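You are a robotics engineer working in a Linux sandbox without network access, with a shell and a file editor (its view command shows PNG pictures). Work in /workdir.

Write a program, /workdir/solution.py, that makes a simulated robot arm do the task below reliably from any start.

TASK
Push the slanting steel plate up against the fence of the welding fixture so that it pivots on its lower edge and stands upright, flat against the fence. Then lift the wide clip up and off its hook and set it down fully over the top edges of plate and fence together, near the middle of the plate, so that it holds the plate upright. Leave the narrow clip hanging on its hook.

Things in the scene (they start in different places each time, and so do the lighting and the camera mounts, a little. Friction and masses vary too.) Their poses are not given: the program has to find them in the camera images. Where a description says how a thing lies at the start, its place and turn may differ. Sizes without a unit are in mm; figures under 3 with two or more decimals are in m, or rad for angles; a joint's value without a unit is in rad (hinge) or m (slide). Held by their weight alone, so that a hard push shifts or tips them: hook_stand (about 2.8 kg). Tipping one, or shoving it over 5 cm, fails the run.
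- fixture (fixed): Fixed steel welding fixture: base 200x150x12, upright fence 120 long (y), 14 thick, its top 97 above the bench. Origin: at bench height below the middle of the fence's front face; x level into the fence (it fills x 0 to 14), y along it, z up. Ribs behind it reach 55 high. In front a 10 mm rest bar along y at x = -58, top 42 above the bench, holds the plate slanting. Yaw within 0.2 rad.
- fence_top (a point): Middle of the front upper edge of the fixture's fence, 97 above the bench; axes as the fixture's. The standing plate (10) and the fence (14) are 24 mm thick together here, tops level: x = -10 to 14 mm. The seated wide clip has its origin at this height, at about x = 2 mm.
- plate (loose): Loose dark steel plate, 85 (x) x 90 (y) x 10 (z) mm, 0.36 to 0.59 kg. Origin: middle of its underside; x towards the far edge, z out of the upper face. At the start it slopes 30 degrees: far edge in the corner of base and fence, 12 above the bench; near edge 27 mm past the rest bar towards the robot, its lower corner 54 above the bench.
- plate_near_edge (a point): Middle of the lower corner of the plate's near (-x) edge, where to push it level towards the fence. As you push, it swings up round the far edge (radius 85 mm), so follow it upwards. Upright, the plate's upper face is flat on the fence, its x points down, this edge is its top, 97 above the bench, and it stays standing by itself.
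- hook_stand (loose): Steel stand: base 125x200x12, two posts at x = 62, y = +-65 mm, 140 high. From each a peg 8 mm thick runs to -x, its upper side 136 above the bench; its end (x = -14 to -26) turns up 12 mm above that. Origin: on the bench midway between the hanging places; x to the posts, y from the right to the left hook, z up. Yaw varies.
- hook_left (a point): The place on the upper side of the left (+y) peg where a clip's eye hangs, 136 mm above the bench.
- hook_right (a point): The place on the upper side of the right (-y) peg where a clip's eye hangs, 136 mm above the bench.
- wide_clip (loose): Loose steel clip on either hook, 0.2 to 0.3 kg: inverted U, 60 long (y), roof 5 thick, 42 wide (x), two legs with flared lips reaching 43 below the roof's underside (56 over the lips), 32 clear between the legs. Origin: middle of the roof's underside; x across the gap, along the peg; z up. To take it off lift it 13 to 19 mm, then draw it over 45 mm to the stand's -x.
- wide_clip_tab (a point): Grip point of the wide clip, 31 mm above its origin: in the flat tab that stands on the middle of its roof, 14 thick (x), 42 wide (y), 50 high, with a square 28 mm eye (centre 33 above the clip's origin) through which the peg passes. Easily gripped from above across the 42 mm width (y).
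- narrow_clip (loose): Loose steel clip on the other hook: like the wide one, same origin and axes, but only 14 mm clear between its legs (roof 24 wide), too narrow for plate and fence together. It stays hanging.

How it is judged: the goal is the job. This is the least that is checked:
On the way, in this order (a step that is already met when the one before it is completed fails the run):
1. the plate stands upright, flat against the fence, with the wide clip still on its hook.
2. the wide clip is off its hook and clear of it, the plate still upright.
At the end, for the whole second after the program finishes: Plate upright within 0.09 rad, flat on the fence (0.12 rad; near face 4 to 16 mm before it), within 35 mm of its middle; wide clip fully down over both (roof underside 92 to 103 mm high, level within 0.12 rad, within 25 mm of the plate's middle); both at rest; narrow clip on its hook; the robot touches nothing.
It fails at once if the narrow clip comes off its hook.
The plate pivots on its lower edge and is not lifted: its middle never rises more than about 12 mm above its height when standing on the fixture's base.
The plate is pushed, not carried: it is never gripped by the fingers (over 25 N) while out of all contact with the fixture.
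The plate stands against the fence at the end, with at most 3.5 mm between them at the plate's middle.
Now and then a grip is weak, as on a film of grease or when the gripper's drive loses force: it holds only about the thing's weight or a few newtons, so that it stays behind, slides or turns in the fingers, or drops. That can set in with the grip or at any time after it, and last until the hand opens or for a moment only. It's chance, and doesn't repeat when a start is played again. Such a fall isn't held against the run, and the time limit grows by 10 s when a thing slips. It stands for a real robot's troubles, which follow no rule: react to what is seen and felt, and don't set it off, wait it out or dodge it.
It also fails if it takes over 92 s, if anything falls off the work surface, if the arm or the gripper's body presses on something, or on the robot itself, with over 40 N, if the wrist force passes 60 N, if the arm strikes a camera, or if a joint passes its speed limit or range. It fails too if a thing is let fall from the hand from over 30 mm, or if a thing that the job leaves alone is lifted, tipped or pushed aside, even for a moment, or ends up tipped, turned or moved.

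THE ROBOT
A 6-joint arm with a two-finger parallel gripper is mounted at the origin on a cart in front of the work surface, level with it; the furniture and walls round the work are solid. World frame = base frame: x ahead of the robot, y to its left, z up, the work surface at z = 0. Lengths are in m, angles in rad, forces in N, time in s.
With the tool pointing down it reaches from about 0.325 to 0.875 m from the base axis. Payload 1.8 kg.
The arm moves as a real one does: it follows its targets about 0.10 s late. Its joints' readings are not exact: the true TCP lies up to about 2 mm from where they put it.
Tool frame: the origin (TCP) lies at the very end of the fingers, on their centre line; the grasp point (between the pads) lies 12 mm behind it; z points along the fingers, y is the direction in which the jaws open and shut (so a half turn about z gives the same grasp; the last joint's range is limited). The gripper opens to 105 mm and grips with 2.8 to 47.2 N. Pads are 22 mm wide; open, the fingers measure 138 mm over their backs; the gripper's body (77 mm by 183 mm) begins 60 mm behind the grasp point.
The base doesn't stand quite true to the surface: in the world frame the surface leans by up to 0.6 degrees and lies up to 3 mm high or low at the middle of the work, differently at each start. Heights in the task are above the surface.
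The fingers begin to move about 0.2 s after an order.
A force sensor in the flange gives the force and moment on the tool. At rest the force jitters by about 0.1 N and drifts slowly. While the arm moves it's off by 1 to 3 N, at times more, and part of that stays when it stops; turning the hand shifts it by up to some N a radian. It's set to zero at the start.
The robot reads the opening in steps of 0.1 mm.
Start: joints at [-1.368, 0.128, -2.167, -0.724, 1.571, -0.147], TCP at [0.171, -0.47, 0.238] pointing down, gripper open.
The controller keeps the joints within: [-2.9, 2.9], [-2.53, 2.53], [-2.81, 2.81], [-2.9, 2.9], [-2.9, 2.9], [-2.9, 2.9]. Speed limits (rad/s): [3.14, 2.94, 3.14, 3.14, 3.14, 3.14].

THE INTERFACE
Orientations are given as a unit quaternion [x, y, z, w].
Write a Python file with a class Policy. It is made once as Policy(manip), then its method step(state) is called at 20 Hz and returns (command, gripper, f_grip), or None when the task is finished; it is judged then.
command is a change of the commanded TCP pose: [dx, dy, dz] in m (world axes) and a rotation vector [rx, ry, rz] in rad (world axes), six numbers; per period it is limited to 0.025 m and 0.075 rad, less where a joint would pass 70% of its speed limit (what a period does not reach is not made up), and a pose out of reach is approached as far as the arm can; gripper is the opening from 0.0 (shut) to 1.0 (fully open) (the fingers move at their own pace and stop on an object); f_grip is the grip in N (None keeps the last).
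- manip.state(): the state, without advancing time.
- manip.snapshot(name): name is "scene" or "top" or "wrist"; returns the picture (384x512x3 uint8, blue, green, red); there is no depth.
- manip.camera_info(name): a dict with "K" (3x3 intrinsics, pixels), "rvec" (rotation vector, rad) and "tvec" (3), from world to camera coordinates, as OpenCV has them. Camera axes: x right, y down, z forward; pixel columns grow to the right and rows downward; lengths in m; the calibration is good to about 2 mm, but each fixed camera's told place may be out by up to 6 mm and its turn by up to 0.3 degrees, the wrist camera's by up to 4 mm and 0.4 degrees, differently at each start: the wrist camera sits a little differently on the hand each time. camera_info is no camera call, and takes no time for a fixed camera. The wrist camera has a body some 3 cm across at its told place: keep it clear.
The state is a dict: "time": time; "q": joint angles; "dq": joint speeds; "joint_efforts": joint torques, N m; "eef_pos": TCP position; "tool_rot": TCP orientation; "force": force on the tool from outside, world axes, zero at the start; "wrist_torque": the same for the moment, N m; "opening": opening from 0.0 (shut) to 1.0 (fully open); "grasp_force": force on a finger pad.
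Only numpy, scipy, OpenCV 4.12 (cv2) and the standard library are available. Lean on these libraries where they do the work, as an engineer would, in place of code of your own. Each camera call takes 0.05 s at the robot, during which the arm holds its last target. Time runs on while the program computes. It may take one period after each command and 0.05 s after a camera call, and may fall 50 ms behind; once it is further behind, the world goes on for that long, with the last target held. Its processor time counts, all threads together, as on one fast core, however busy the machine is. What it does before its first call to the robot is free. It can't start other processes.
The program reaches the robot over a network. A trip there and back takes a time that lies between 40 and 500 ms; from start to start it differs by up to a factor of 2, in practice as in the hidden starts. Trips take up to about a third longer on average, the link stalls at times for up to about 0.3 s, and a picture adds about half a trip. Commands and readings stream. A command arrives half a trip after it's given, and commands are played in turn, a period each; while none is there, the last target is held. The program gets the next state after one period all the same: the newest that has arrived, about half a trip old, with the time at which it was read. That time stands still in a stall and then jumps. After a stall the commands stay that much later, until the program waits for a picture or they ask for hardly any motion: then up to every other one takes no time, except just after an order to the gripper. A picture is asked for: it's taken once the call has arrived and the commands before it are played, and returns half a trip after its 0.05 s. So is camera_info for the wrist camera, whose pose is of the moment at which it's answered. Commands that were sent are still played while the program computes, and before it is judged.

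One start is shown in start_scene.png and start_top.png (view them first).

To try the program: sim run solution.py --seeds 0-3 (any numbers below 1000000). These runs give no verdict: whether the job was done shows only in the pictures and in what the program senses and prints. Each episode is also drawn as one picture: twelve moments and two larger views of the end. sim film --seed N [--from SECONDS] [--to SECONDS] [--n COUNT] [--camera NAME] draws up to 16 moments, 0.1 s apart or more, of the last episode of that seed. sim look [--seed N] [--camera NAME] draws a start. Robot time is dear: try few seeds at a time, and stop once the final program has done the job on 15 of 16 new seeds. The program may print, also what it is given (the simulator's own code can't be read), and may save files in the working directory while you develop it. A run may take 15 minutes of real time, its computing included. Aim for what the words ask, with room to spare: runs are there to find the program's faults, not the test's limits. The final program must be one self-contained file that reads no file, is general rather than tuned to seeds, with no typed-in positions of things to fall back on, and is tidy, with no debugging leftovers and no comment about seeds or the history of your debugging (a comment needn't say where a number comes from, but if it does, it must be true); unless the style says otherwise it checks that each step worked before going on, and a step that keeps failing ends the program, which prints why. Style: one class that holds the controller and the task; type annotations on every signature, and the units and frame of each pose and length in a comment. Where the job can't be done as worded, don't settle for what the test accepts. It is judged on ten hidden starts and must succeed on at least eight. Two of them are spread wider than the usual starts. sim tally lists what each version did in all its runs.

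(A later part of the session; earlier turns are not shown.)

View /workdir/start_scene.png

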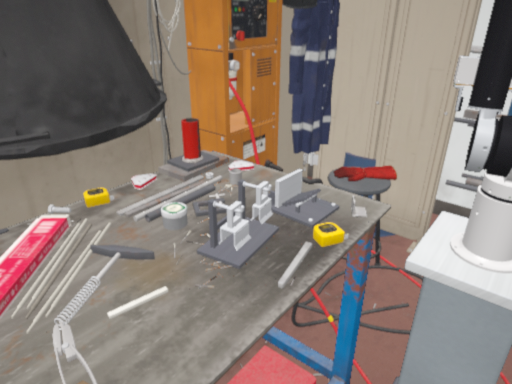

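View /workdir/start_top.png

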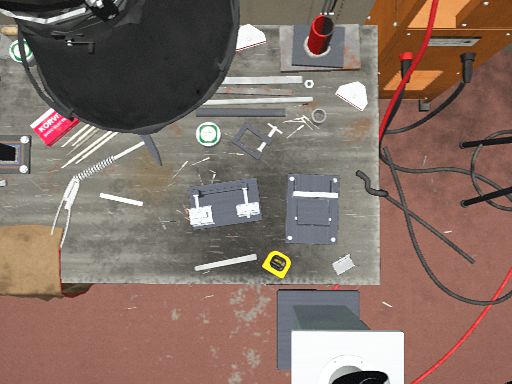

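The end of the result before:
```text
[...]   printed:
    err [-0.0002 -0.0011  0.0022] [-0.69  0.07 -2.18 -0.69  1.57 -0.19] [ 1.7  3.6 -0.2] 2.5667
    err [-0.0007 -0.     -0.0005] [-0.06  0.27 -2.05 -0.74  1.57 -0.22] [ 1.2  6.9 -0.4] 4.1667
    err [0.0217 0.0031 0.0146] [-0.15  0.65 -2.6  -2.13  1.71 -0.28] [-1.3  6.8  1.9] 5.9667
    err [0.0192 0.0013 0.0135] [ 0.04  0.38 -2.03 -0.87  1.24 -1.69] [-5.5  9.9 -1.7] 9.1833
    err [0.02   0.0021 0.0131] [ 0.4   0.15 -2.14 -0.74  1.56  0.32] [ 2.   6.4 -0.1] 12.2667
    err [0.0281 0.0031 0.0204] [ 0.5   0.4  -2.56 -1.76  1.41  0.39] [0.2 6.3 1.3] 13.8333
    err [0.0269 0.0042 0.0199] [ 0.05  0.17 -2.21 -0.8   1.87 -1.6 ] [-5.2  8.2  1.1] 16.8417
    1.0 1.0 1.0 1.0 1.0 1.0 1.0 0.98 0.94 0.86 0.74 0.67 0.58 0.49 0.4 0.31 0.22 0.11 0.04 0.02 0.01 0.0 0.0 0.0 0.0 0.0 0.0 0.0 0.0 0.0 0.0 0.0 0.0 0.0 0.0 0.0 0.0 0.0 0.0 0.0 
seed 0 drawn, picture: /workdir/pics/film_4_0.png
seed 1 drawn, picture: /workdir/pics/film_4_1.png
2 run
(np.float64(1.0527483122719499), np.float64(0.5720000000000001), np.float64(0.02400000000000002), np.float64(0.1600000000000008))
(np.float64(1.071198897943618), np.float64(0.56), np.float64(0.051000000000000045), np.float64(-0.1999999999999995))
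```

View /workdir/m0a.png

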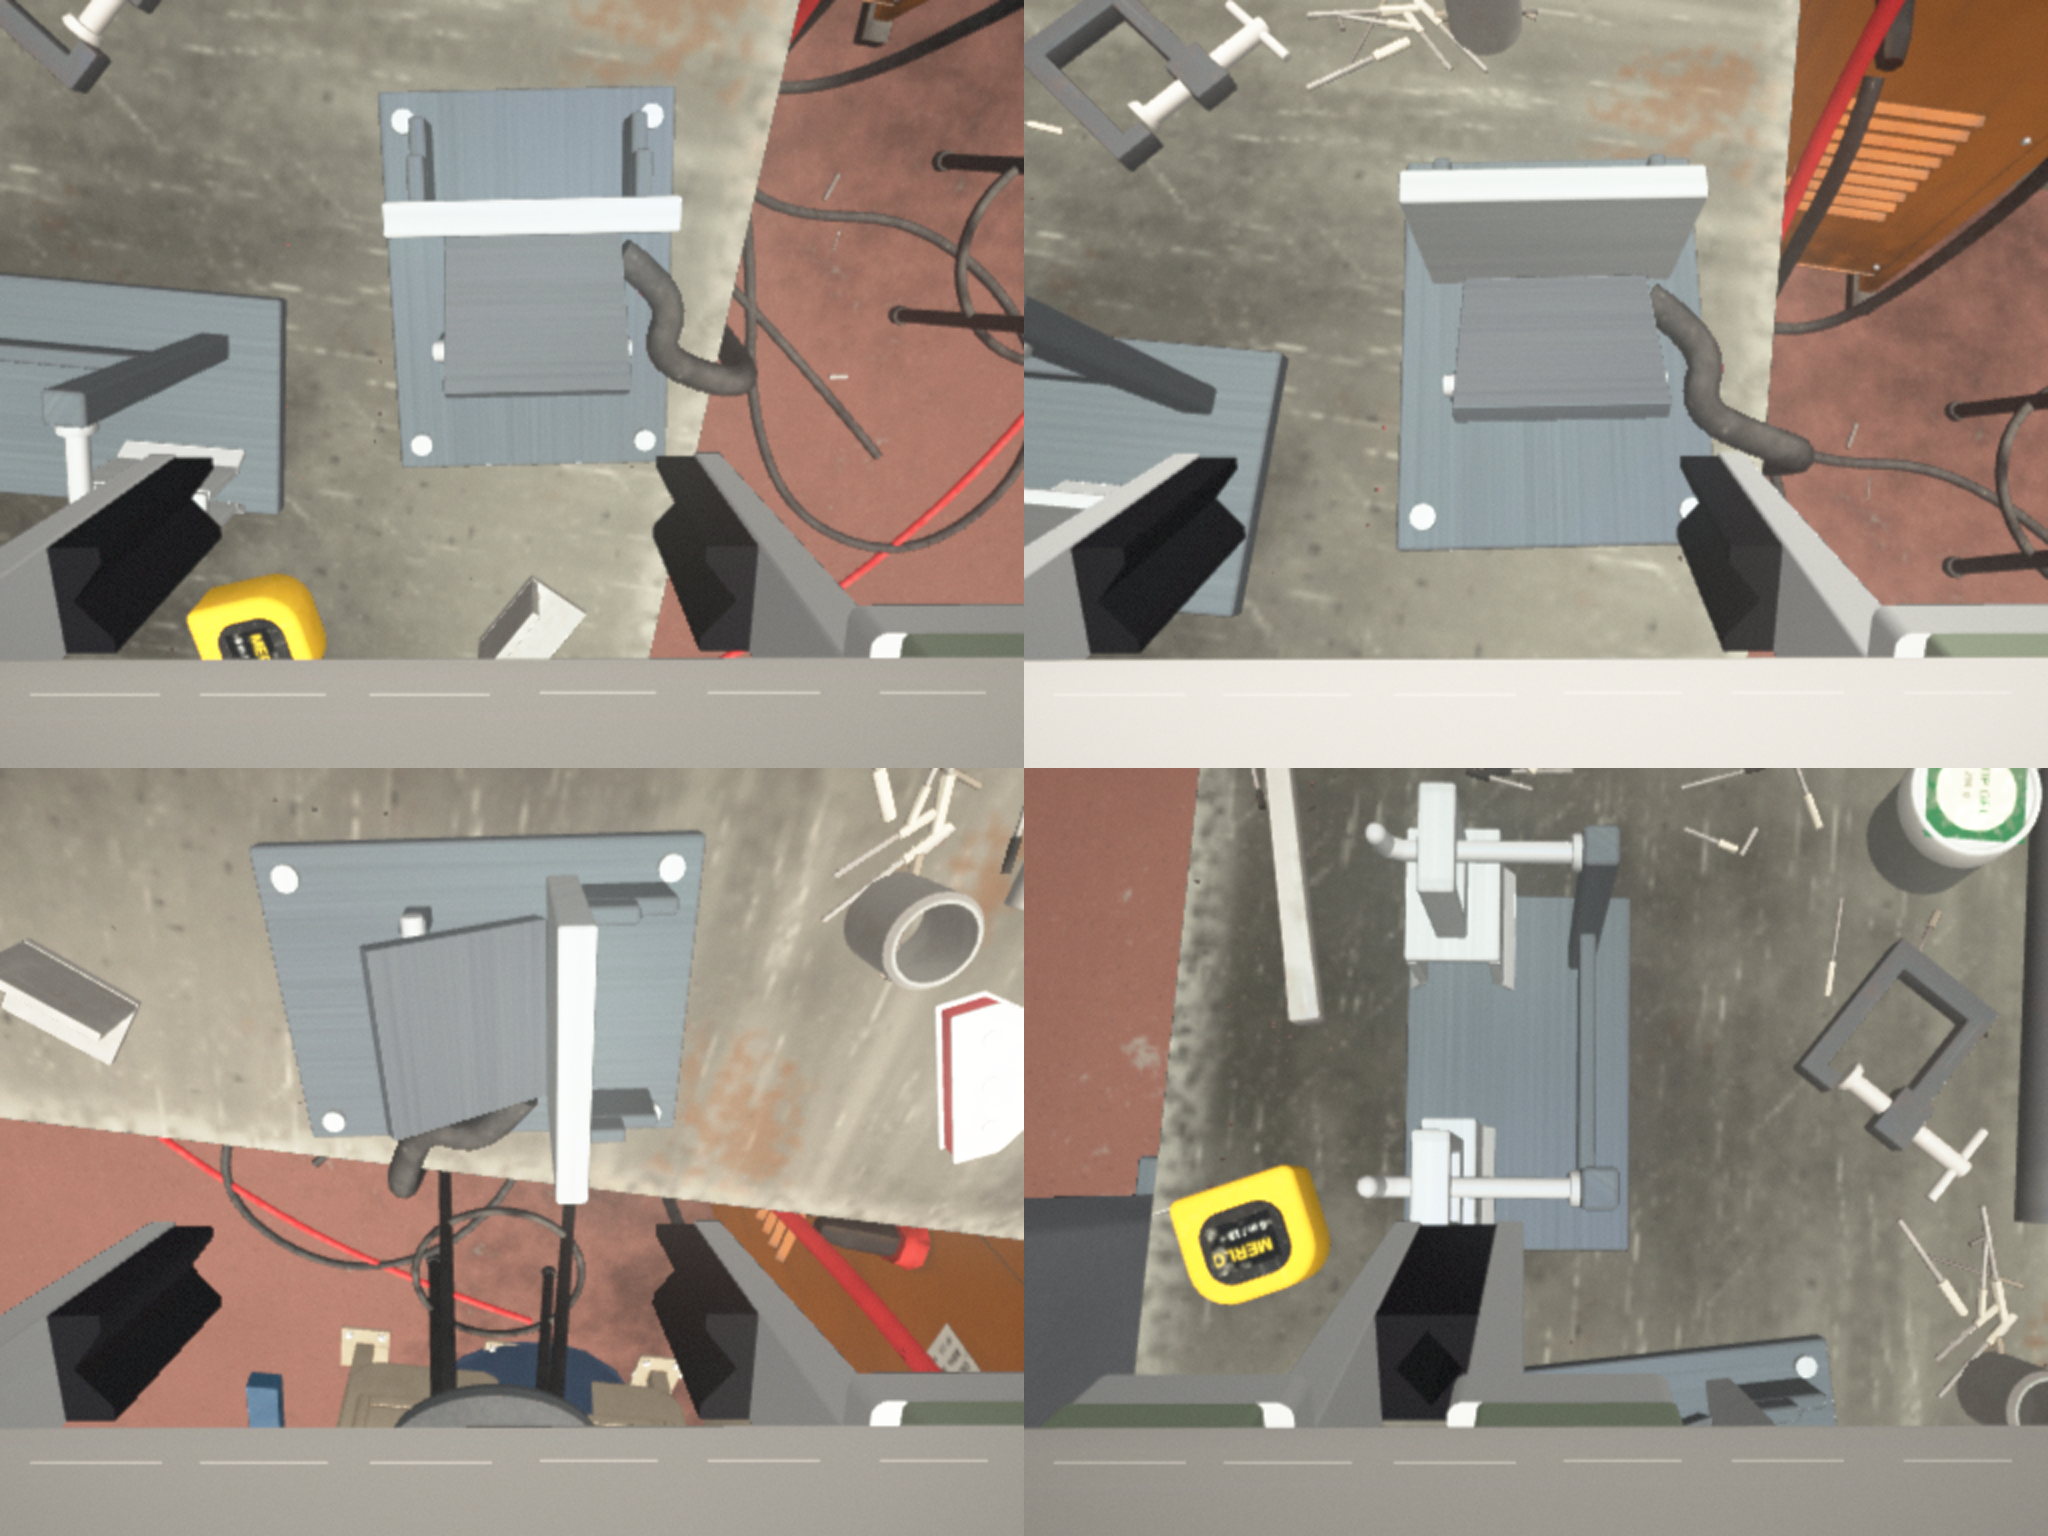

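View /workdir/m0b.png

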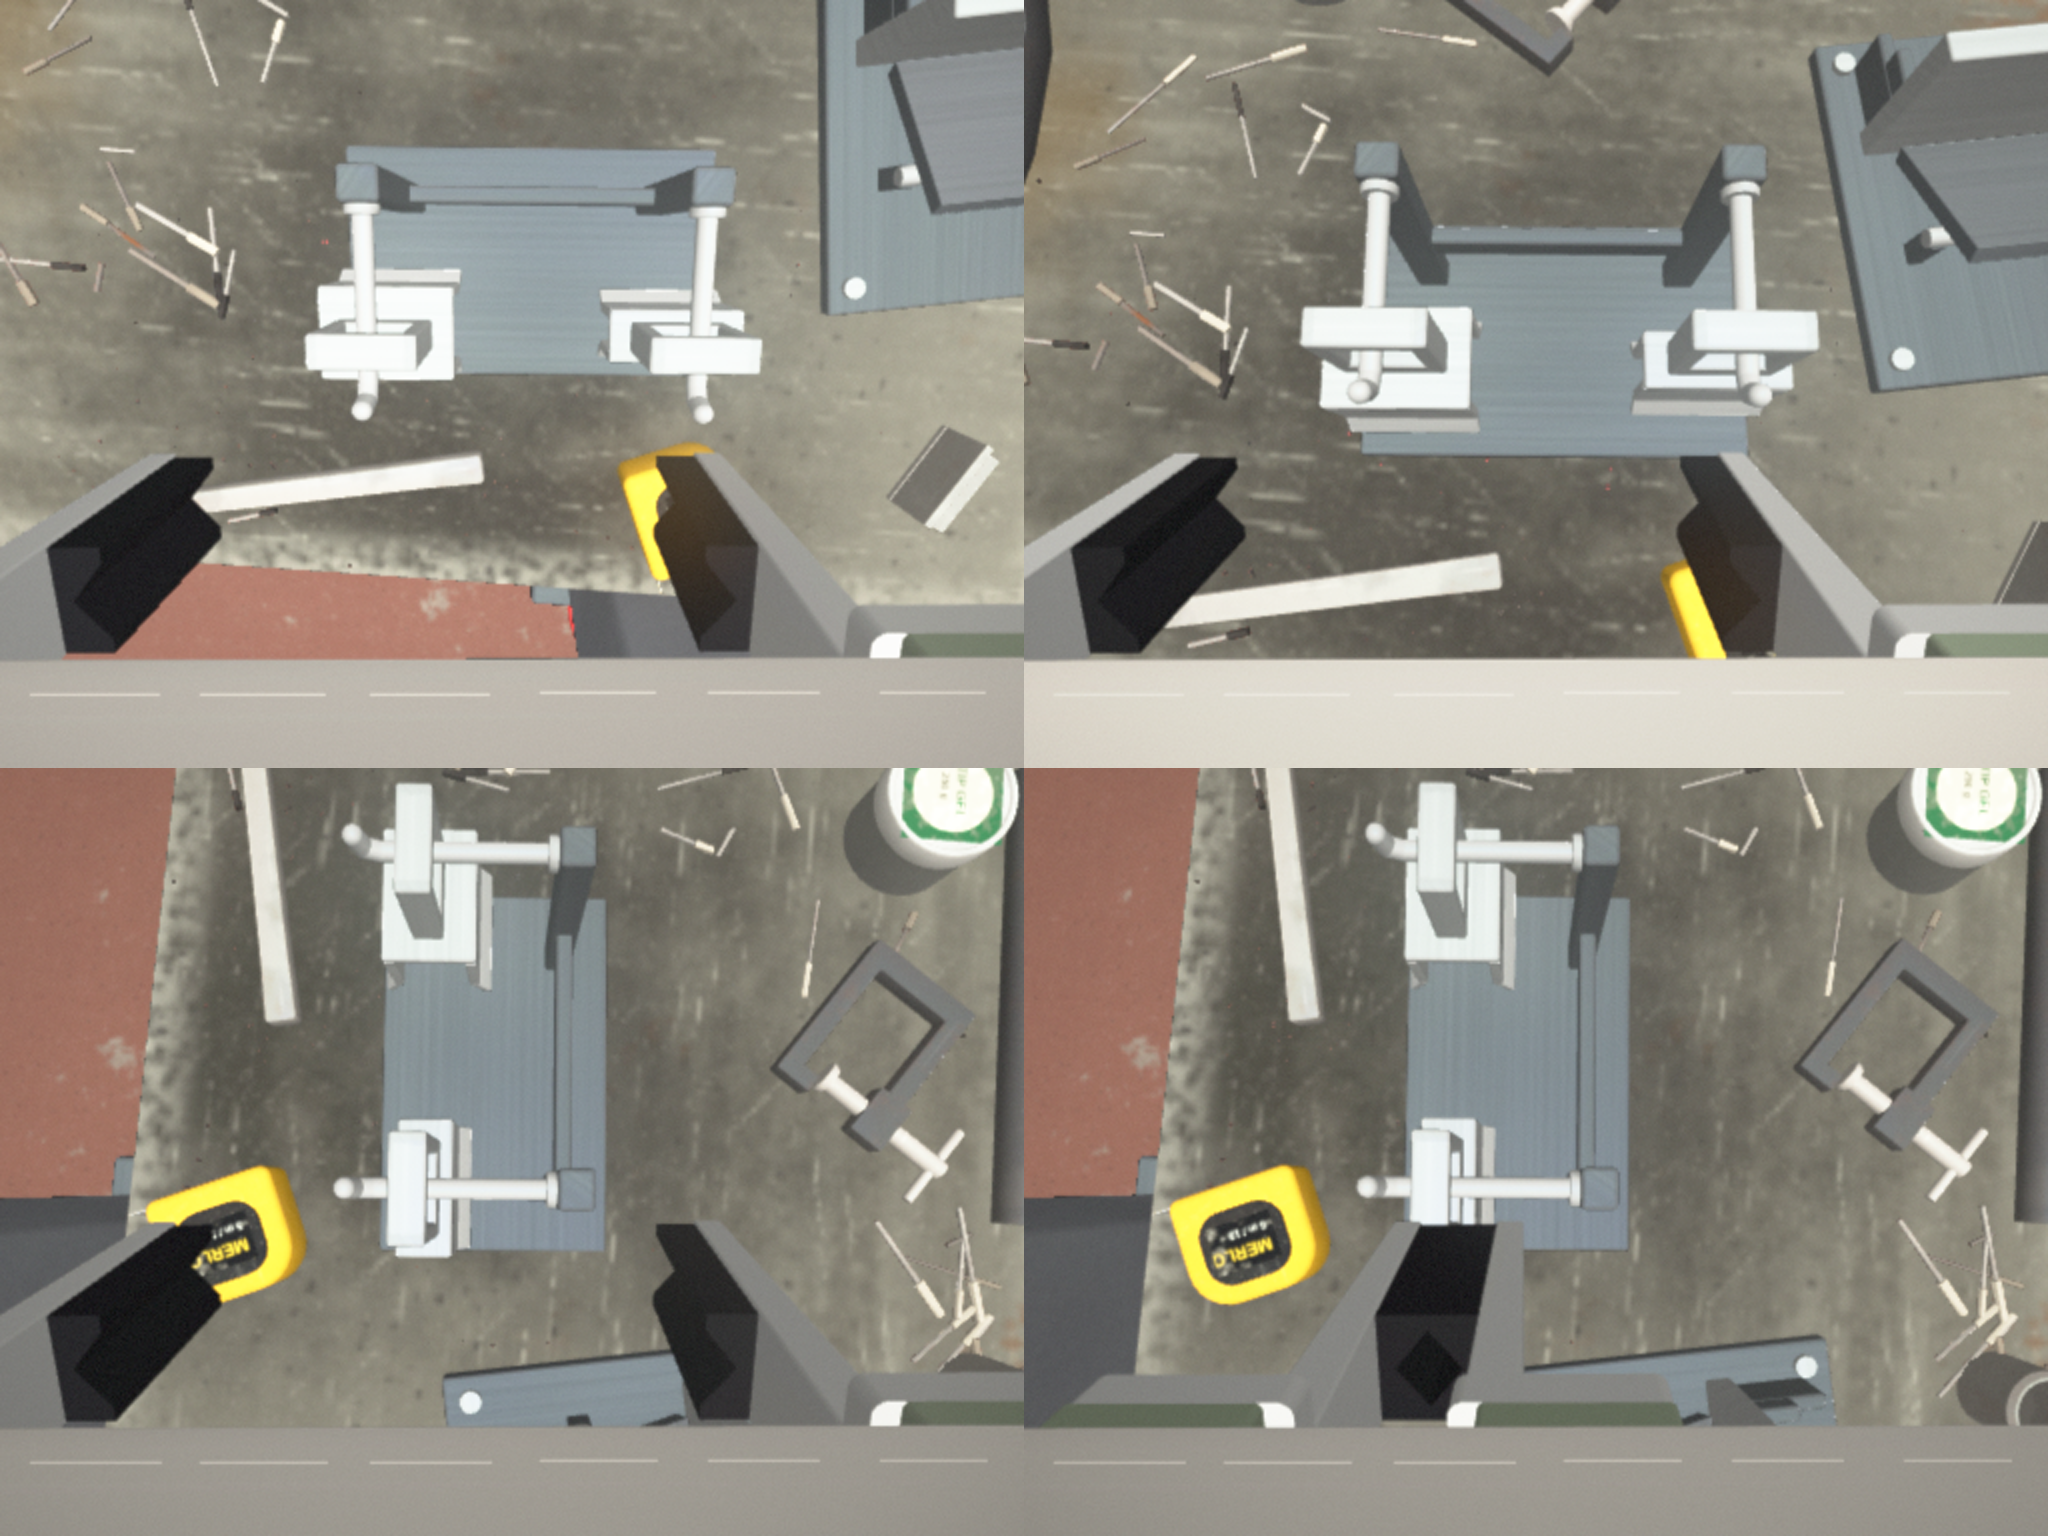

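```bash
cd /workdir; cat > tri.py <<'E'
import cv2,numpy as np,pickle,glob
d=pickle.load(open(sorted(glob.glob('d/v*'))[0],'rb'))
def tri(o):
    A=0;b=0
    for k,(u,v) in o.items():
        i=d['V'][k][1];R=cv2.Rodrigues(np.array(i['rvec']))[0];c=-R.T@i['tvec'];r=R.T@np.linalg.inv(i['K'])@[u%1024/2-.25,v%768/2-.25,1];r/=np.linalg.norm(r)
        M=np.eye(3)-np.outer(r,r);A=A+M;b=b+M@c
    return np.linalg.solve(A,b)
def show(P,a,b):
    P={k:tri(v) for k,v in P.items()};o=(P[a]+P[b])/2;o[2]=0;y=P[a]-P[b];y[2]=0;y/=np.linalg.norm(y);R=np.array([np.cross(y,[0,0,1]),y,[0,0,1]])
    for k in P: print(k,(R@(P[k]-o)*1000).round(1),P[k].round(3))
show(dict(fl={0:(385,237),1:(1400,203),2:(559,926)},fr={0:(681,230),1:(1707,196),2:(557,1202)},
 bnl={0:(403,466),1:(1398,548),2:(251,853)},bfl={0:(379,93),2:(705,838)},boltnl={0:(421,445),1:(1422,516),2:(284,879)},boltfl={0:(402,121),2:(672,868)},
 plate={0:(444,378),1:(1454,405),2:(366,950)},torch={0:(745,376),1:(1803,455),2:(403,1186)},tip={0:(630,247),1:(1657,290),2:(533,1104)},rib={0:(416,118),2:(677,905)},bar={0:(434,352),1:(1444,384),2:(412,916)}),'fl','fr')
show(dict(pl={3:(357,181),4:(1377,157),5:(578,846)},pr={3:(715,185),4:(1745,160),5:(577,1191)},bfl={3:(348,146),5:(605,899)},bfr={3:(715,151),5:(603,1250)},bnr={4:(1747,453),5:(382,1248)},
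 tipl={3:(362,410),4:(1360,391),5:(352,833)},tab={3:(416,335),4:(1427,310),5:(432,890)},tab2={3:(416,369),4:(1427,345),5:(396,890)},roof={3:(453,287),4:(1472,308),5:(476,960)},roof2={3:(453,379),4:(1471,402),5:(382,960)},lip={3:(460,270),5:(491,985)},bar={3:(411,193),4:(1434,234),5:(565,935)}),'pl','pr')
E
python3 tri.py; rm pics/look*; for s in $(seq 100 139); do sim look --seed $s --camera wrist >/dev/null; done; python3 -c "
import cv2,numpy as np,glob
im=np.array([cv2.imread(f) for f in glob.glob('pics/look*')]);print(im.shape)
cv2.imwrite('m.png',cv2.resize(np.vstack([np.median(im,0)[192:].astype('uint8'),im[0][192:],im[1][192:]]),None,fx=3,fy=3,interpolation=cv2.INTER_CUBIC))"
```

View /workdir/m.png

```text
fl [-0.  58.7 97.7] [0.595 0.081 0.098]
fr [ -0.  -58.7  97.6] [ 0.616 -0.034  0.098]
bnl [-127.6   72.3   21.1] [0.467 0.071 0.021]
bfl [65.2 71.9 27.7] [0.656 0.106 0.028]
boltnl [-114.5   61.5   23.8] [0.482 0.063 0.024]
boltfl [52.  61.2 31.1] [0.645 0.093 0.031]
plate [-71.4  42.3  62.2] [0.528 0.052 0.062]
torch [ -88.2 -122.7   -5. ] [ 0.541 -0.113 -0.005]
tip [-10.1 -50.4  25. ] [ 0.605 -0.028  0.025]
rib [50.6 51.4 52.8] [0.646 0.083 0.053]
bar [-58.5  49.3  42.6] [0.539 0.061 0.043]
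pl [  0.   66.9 131.7] [0.512 0.313 0.132]
pr [  0.  -66.9 130.9] [0.522 0.18  0.131]
bfl [ 27.6 107.  -18. ] [ 0.537  0.355 -0.018]
bfr [  26.9 -106.2  -22.3] [ 0.551  0.142 -0.022]
bnr [-9.900e+01 -1.021e+02  1.000e-01] [0.425 0.138 0.   ]
tipl [-86.2  67.  139.5] [0.426 0.307 0.14 ]
tab [-56.9  46.5 135.1] [0.457 0.289 0.135]
tab2 [-69.9  45.9 137.3] [0.444 0.287 0.137]
roof [-43.1  36.7  84.1] [0.471 0.28  0.084]
roof2 [-84.3  35.6  90.1] [0.43  0.276 0.09 ]
lip [-39.3  38.8  31.3] [0.475 0.282 0.031]
bar [-0.8 58.5 58. ] [0.512 0.305 0.058]
(40, 384, 512, 3)
```

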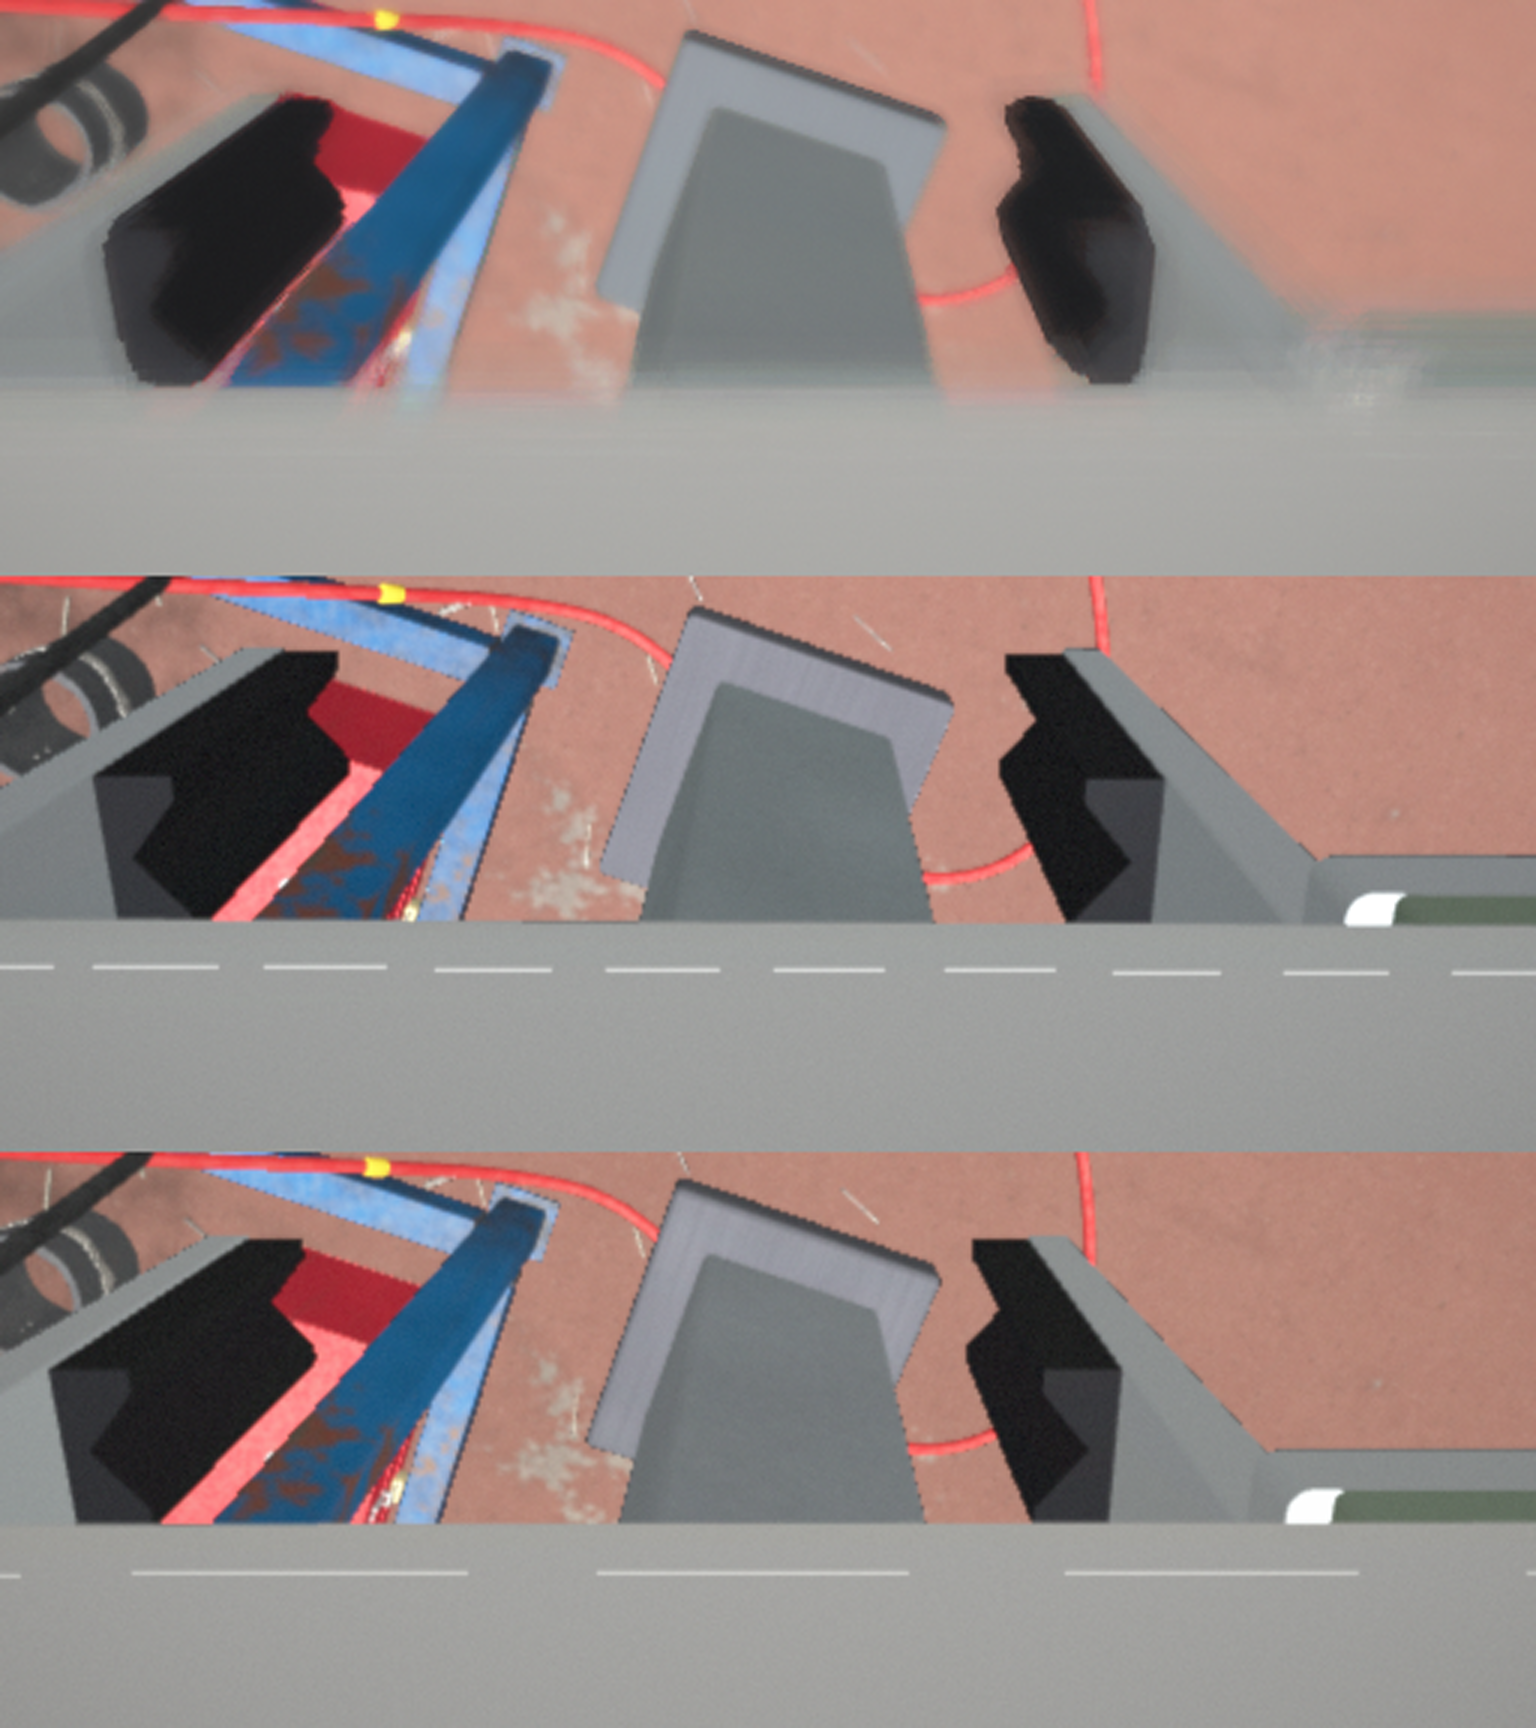

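```bash
cd /workdir; mkdir -p w; mv pics/look* w/; cat > vis.py <<'E'
import itertools, numpy as np, cv2
from scipy.optimize import least_squares
from scipy.spatial.transform import Rotation
def pose(xyz=(0,0,0),rotvec=(0,0,0)):
    T=np.eye(4);T[:3,:3]=cv2.Rodrigues(np.array(rotvec,float))[0];T[:3,3]=xyz;return T
def apply(T,p): return np.asarray(p)@T[:3,:3].T+T[:3,3]
inv=np.linalg.inv
def box(x,y,z,pitch=0):
    b=np.array([x,y,z])/1000; return pose(b.mean(1),(0,pitch,0)),np.abs(b[:,1]-b[:,0])/2
def inside(boxes,p): return np.any([(np.abs(apply(inv(T),p))<h).all(1) for T,h in boxes],0)
def shape(boxes,step=.004,hide=()):
    P=[];D=[]
    for T,h in boxes:
        for a,sb,sc in itertools.product(range(3),(-1,1),(-1,1)):
            b,c=(a+1)%3,(a+2)%3; n=int(2*h[a]/step)
            if n<2: continue
            p=np.zeros((n,3));p[:,a]=np.linspace(-h[a],h[a],n+2)[1:-1];p[:,b]=sb*h[b];p[:,c]=sc*h[c];p=apply(T,p)
            k=sum(inside(boxes,p+3e-4*(u*T[:3,b]+v*T[:3,c])).astype(int) for u in(-1,1) for v in(-1,1))%2==1
            P.append(p[k]);D.append(np.tile(T[:3,a],(k.sum(),1)))
    return dict(boxes=list(boxes)+list(hide),points=np.vstack(P),along=np.vstack(D))
def blocked(boxes,eye,p):
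    out=np.zeros(len(p),bool)
    for T,h in boxes:
        Ti=inv(T);e=apply(Ti,eye);d=apply(Ti,p)-e+1e-12;h=h-1e-4
        a,b=(-h-e)/d,(h-e)/d; t0=np.minimum(a,b).max(1);t1=np.maximum(a,b).min(1)
        out|=(t0<t1)&(t0<1)&(t1>0)
    return out
def clip(gap):
    g=gap/2;b=[box((-g-5,g+5),(-30,30),(0,5)),box((-7,7),(-21,21),(5,19)),box((-7,7),(-21,21),(47,55))]
    for s in(-1,1):
        b+=[box((-7,7),(14*s,21*s),(19,47)),box((s*g,s*(g+5)),(-30,30),(-30,0)),box((s*(g+3.6),s*(g+8.6)),(-30,30),(-42.7,-28.7),-s*.55)]
    return shape(b,.003)
WIDE,NARROW=clip(32),clip(14)
FENCE=shape([box((0,14),(-60,60),(12,97))],hide=[box((14,54),(s*47,s*55),(12,55)) for s in(-1,1)])
FBASE=shape([box((-130,70),(-75,75),(0,12))],.006)
PLATE=shape([box((-85,0),(-45,45),(0,10))])
SBASE=shape([box((-40,85),(-100,100),(0,12))],.006)
POSTS=shape([box((55,69),(s*58,s*72),(12,140)) for s in(-1,1)],hide=[box((-30,55),(s*60,s*70),(128,137)) for s in(-1,1)])
HAND=[box((-14,14),(s*49,s*80),(-80,3)) for s in(-1,1)]+[box((-40,42),(-150,150),(-130,-70))]
def proj(K,T,p):
    q=apply(T,p);n=q[:,:2]/q[:,2:];n=n*(1+K[3]*(n**2).sum(1,keepdims=True));return n*K[0]+K[1:3]
def match(im,uv,n,r):
    s=np.arange(-r-1.5,r+1.6,.5)
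    pr=cv2.remap(im,(uv[:,None]+s[None,:,None]*n[:,None]).astype('f'),None,cv2.INTER_CUBIC)
    g=np.linalg.norm(pr[:,2:]-pr[:,:-2],axis=2);s=s[2:-2]
    a,b,c=g[:,:-2],g[:,1:-1],g[:,2:]
    sc=np.where((b>=a)&(b>c)&(b>7),np.minimum(b,30)*np.exp(-(s/r)**2),0);k=sc.argmax(1);i=np.arange(len(k))
    a,b,c=a[i,k],b[i,k],c[i,k]
    return s[k]+.25*(a-c)/np.minimum(a-2*b+c,-1e-6),np.where(sc[i,k]>0,np.minimum(b/30,1),0)
def fit(views,place,cam,sig,radii=(10,7,5,3,2,2),draw=None):
    x=np.zeros(len(sig))
    for r in radii:
        M=[];B=place(x*sig);K,C=cam(x*sig)
        for vi,(im,tool,names) in enumerate(views):
            c=tool@C;bx=[(T@b,h) for s,T in B.values() for b,h in s['boxes']]+[(tool@b,h) for b,h in HAND]
            for nm in names:
                s,T=B[nm];ok=~blocked(bx,c[:3,3],apply(T,s['points']))
                uv=proj(K,inv(c)@T,s['points']);t=proj(K,inv(c)@T,s['points']+1e-3*s['along'])-uv;l=np.linalg.norm(t,axis=1)
                ok&=(uv>5).all(1)&(uv<[507,379]).all(1)&(l>.3);n=(t[:,::-1]*[1,-1]/l[:,None])[ok];uv=uv[ok]
                if not ok.any(): continue
                d,w=match(im,uv,n,r);d=np.where(w>0,d,0);M.append((vi,nm,s['points'][ok],uv+d[:,None]*n,n,w))
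        def res(x):
            B=place(x*sig);K,C=cam(x*sig)
            return np.concatenate([w*((proj(K,inv(views[vi][1]@C)@B[nm][1],p)-uv)*n).sum(1) for vi,nm,p,uv,n,w in M]+[np.tile(x*.2,25)])
        x=least_squares(res,x,loss='cauchy',f_scale=r/4,max_nfev=8).x
    print('med',np.median(np.abs(res(x)[res(x)!=0])))
    if draw:
        ims=[cv2.resize(v[0].astype('uint8'),None,fx=2,fy=2,interpolation=cv2.INTER_CUBIC) for v in views];B=place(x*sig);K,C=cam(x*sig)
        for vi,nm,p,uv,n,w in M:
            q=proj(K,inv(views[vi][1]@C)@B[nm][1],p);e=np.abs(((q-uv)*n).sum(1))
            for a,ee,ww in zip(q,e,w): cv2.circle(ims[vi],tuple(np.round(a*2+.5).astype(int)),1,(255,0,0) if ww==0 else (0,200,0) if ee<.7 else (0,0,255),-1)
        ims=[i[:600,200:860] for i in ims]
        cv2.imwrite(draw,np.vstack([np.hstack(ims[:3]),np.hstack(ims[3:6])]))
    return x*sig
if __name__=='__main__':
  import pickle,glob
  np.set_printoptions(precision=1,suppress=True,linewidth=150)
  for k,f in enumerate(sorted(glob.glob('d/v*'))):
    d=pickle.load(open(f,'rb'));C0=np.eye(4);C0[:3,3]=[0.06438612,0.01839889,-0.15427309];C0[:3,:3]=Rotation.from_matrix([[-.001,-.9703,-.2417],[1,-.0009,-.0007],[.0004,-.2417,.9703]]).as_matrix()
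    V=[(im.astype('f'),inv(pose(i['tvec'],i['rvec']))@inv(C0),['fence','fbase','plate'] if j<3 else ['sbase','posts','wide','narrow']) for j,(im,i,st) in enumerate(d['V'][:6])]
    K=d['V'][0][1]['K'];K0=np.array([K[0][0],K[0][2],K[1][2],0])
    F=pose((*d['f'][1:3],0),(0,0,d['f'][3]))@pose((.036,0,0));S=pose((*d['h'][1:3],0),(0,0,d['h'][3]))@pose((-.022,0,0));side=1-2*k
    def place(x):
        f=F@pose(x[10:13],x[13:16]);s=S@pose(x[16:19],x[19:22])
        return dict(fence=(FENCE,f),fbase=(FBASE,f@pose((x[22],0,0))),plate=(PLATE,f@pose((-.005+x[23],x[24],.012),(0,.5236+x[25],0))),posts=(POSTS,s@pose((0,0,x[27]))),sbase=(SBASE,s@pose((x[26],0,0))),
          wide=(WIDE,s@pose((0,.065*side,.136))@pose(x[28:31],x[31:34])@pose((0,0,-.047))),narrow=(NARROW,s@pose((0,-.065*side,.136))@pose(x[34:37],x[37:40])@pose((0,0,-.047))))
    cam=lambda x:(K0+x[6:10],C0@pose(x[:3],x[3:6]))
    for ks in (1e-6,1):
        sig=np.r_[[.003]*3,[.005]*3,5*ks,3*ks,3*ks,.05*ks,[.01,.01,.003,.006,.006,.05]*2,.01,.002,.01,.03,.01,.003,[.005,.005,.003,.05,.05,.05]*2]
        x=fit(V,place,cam,sig,radii=(12,10,7,5,4,3,2,2),draw=f'm{k}.png')*1000
        print('mount',x[:6],'K',x[6:9]/1000,x[9],'\nF',x[10:16],'S',x[16:22],'\nshape',x[22:28],'clips',x[28:34],x[34:])
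        K_,C=cam(x/1000);print(proj(K_,inv(C),np.array([[.011,-.0525,0],[.011,.0525,0],[-.011,-.0525,0],[-.011,.0525,0]])).ravel()*2+.5)
E
time python3 vis.py
```

View /workdir/m0.png

```text
med 0.16288117552108133
mount [ 2.4 -2.3 -1.9  1.6  0.   2.4] K [-0. -0.  0.] 3.7030885439454133e-10 
F [-1.6 -7.2 -3.7  1.5 19.1 18.9] S [  0.2  -5.2  -2.7  -0.1   7.6 -15.7] 
shape [  0.1  -0.3  -2.2 -14.3   4.8   1.5] clips [ 0.2  0.1  1.3 -0.6 14.4 17.3] [ 0.4 -1.   2.   0.7 11.7  3.7]
[217.5 451.1 653.7 449.7 227.2 534.8 649.8 533.4]
med 0.16676191623694483
mount [ 2.5 -1.8 -3.  -1.2  2.1  2.9] K [0.5 0.8 1.5] 10.264725252019455 
F [-1.5 -7.3 -3.7  1.3 18.9 19.1] S [  0.3  -5.2  -2.7   0.4   6.7 -15.8] 
shape [  0.1  -0.3  -2.  -15.2   4.8   1.5] clips [ 0.2  0.4  0.8 -2.5 15.6 17.9] [ 0.4 -1.1  2.1  1.8 11.1  3.1]
[218.  450.2 652.7 448.4 227.7 533.8 649.  531.8]
med 0.19092975755765804
mount [-0.1 -3.9  1.4  1.7 -0.3 -0.4] K [-0.  0. -0.] 6.766856276611074e-11 
F [-6.1  0.6 -2.5  1.8  6.   8.7] S [ 5.4 -4.9 -3.3  5.7 -2.5 35. ] 
shape [ -0.6  -0.1   9.7 -15.6  -9.6   2.9] clips [ -1.4   3.2   2.2 -99.  187.2 -26.4] [ -0.3   1.6  -0.7   1.1 130.3  31. ]
[221.8 458.4 666.8 458.2 231.4 543.5 662.3 543.4]
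med 0.19290206572306576
mount [-0.  -4.1  0.8  2.6  1.5 -0.9] K [ 0.5  0.6 -0.5] 7.033957039897933 
F [-6.1  0.6 -2.5  1.6  6.6  9.6] S [ 5.4 -4.9 -3.3  6.2 -2.5 36.2] 
shape [ -0.6  -0.1   9.8 -16.   -9.6   3. ] clips [  -1.2    3.4    2.8 -101.8  171.   -24.4] [  0.   -1.2  -0.7  70.3 138.8  42.7]
[221.6 458.6 666.3 458.5 231.  543.8 661.8 543.6]

real	0m15.437s
user	0m50.283s
sys	0m0.304s
```

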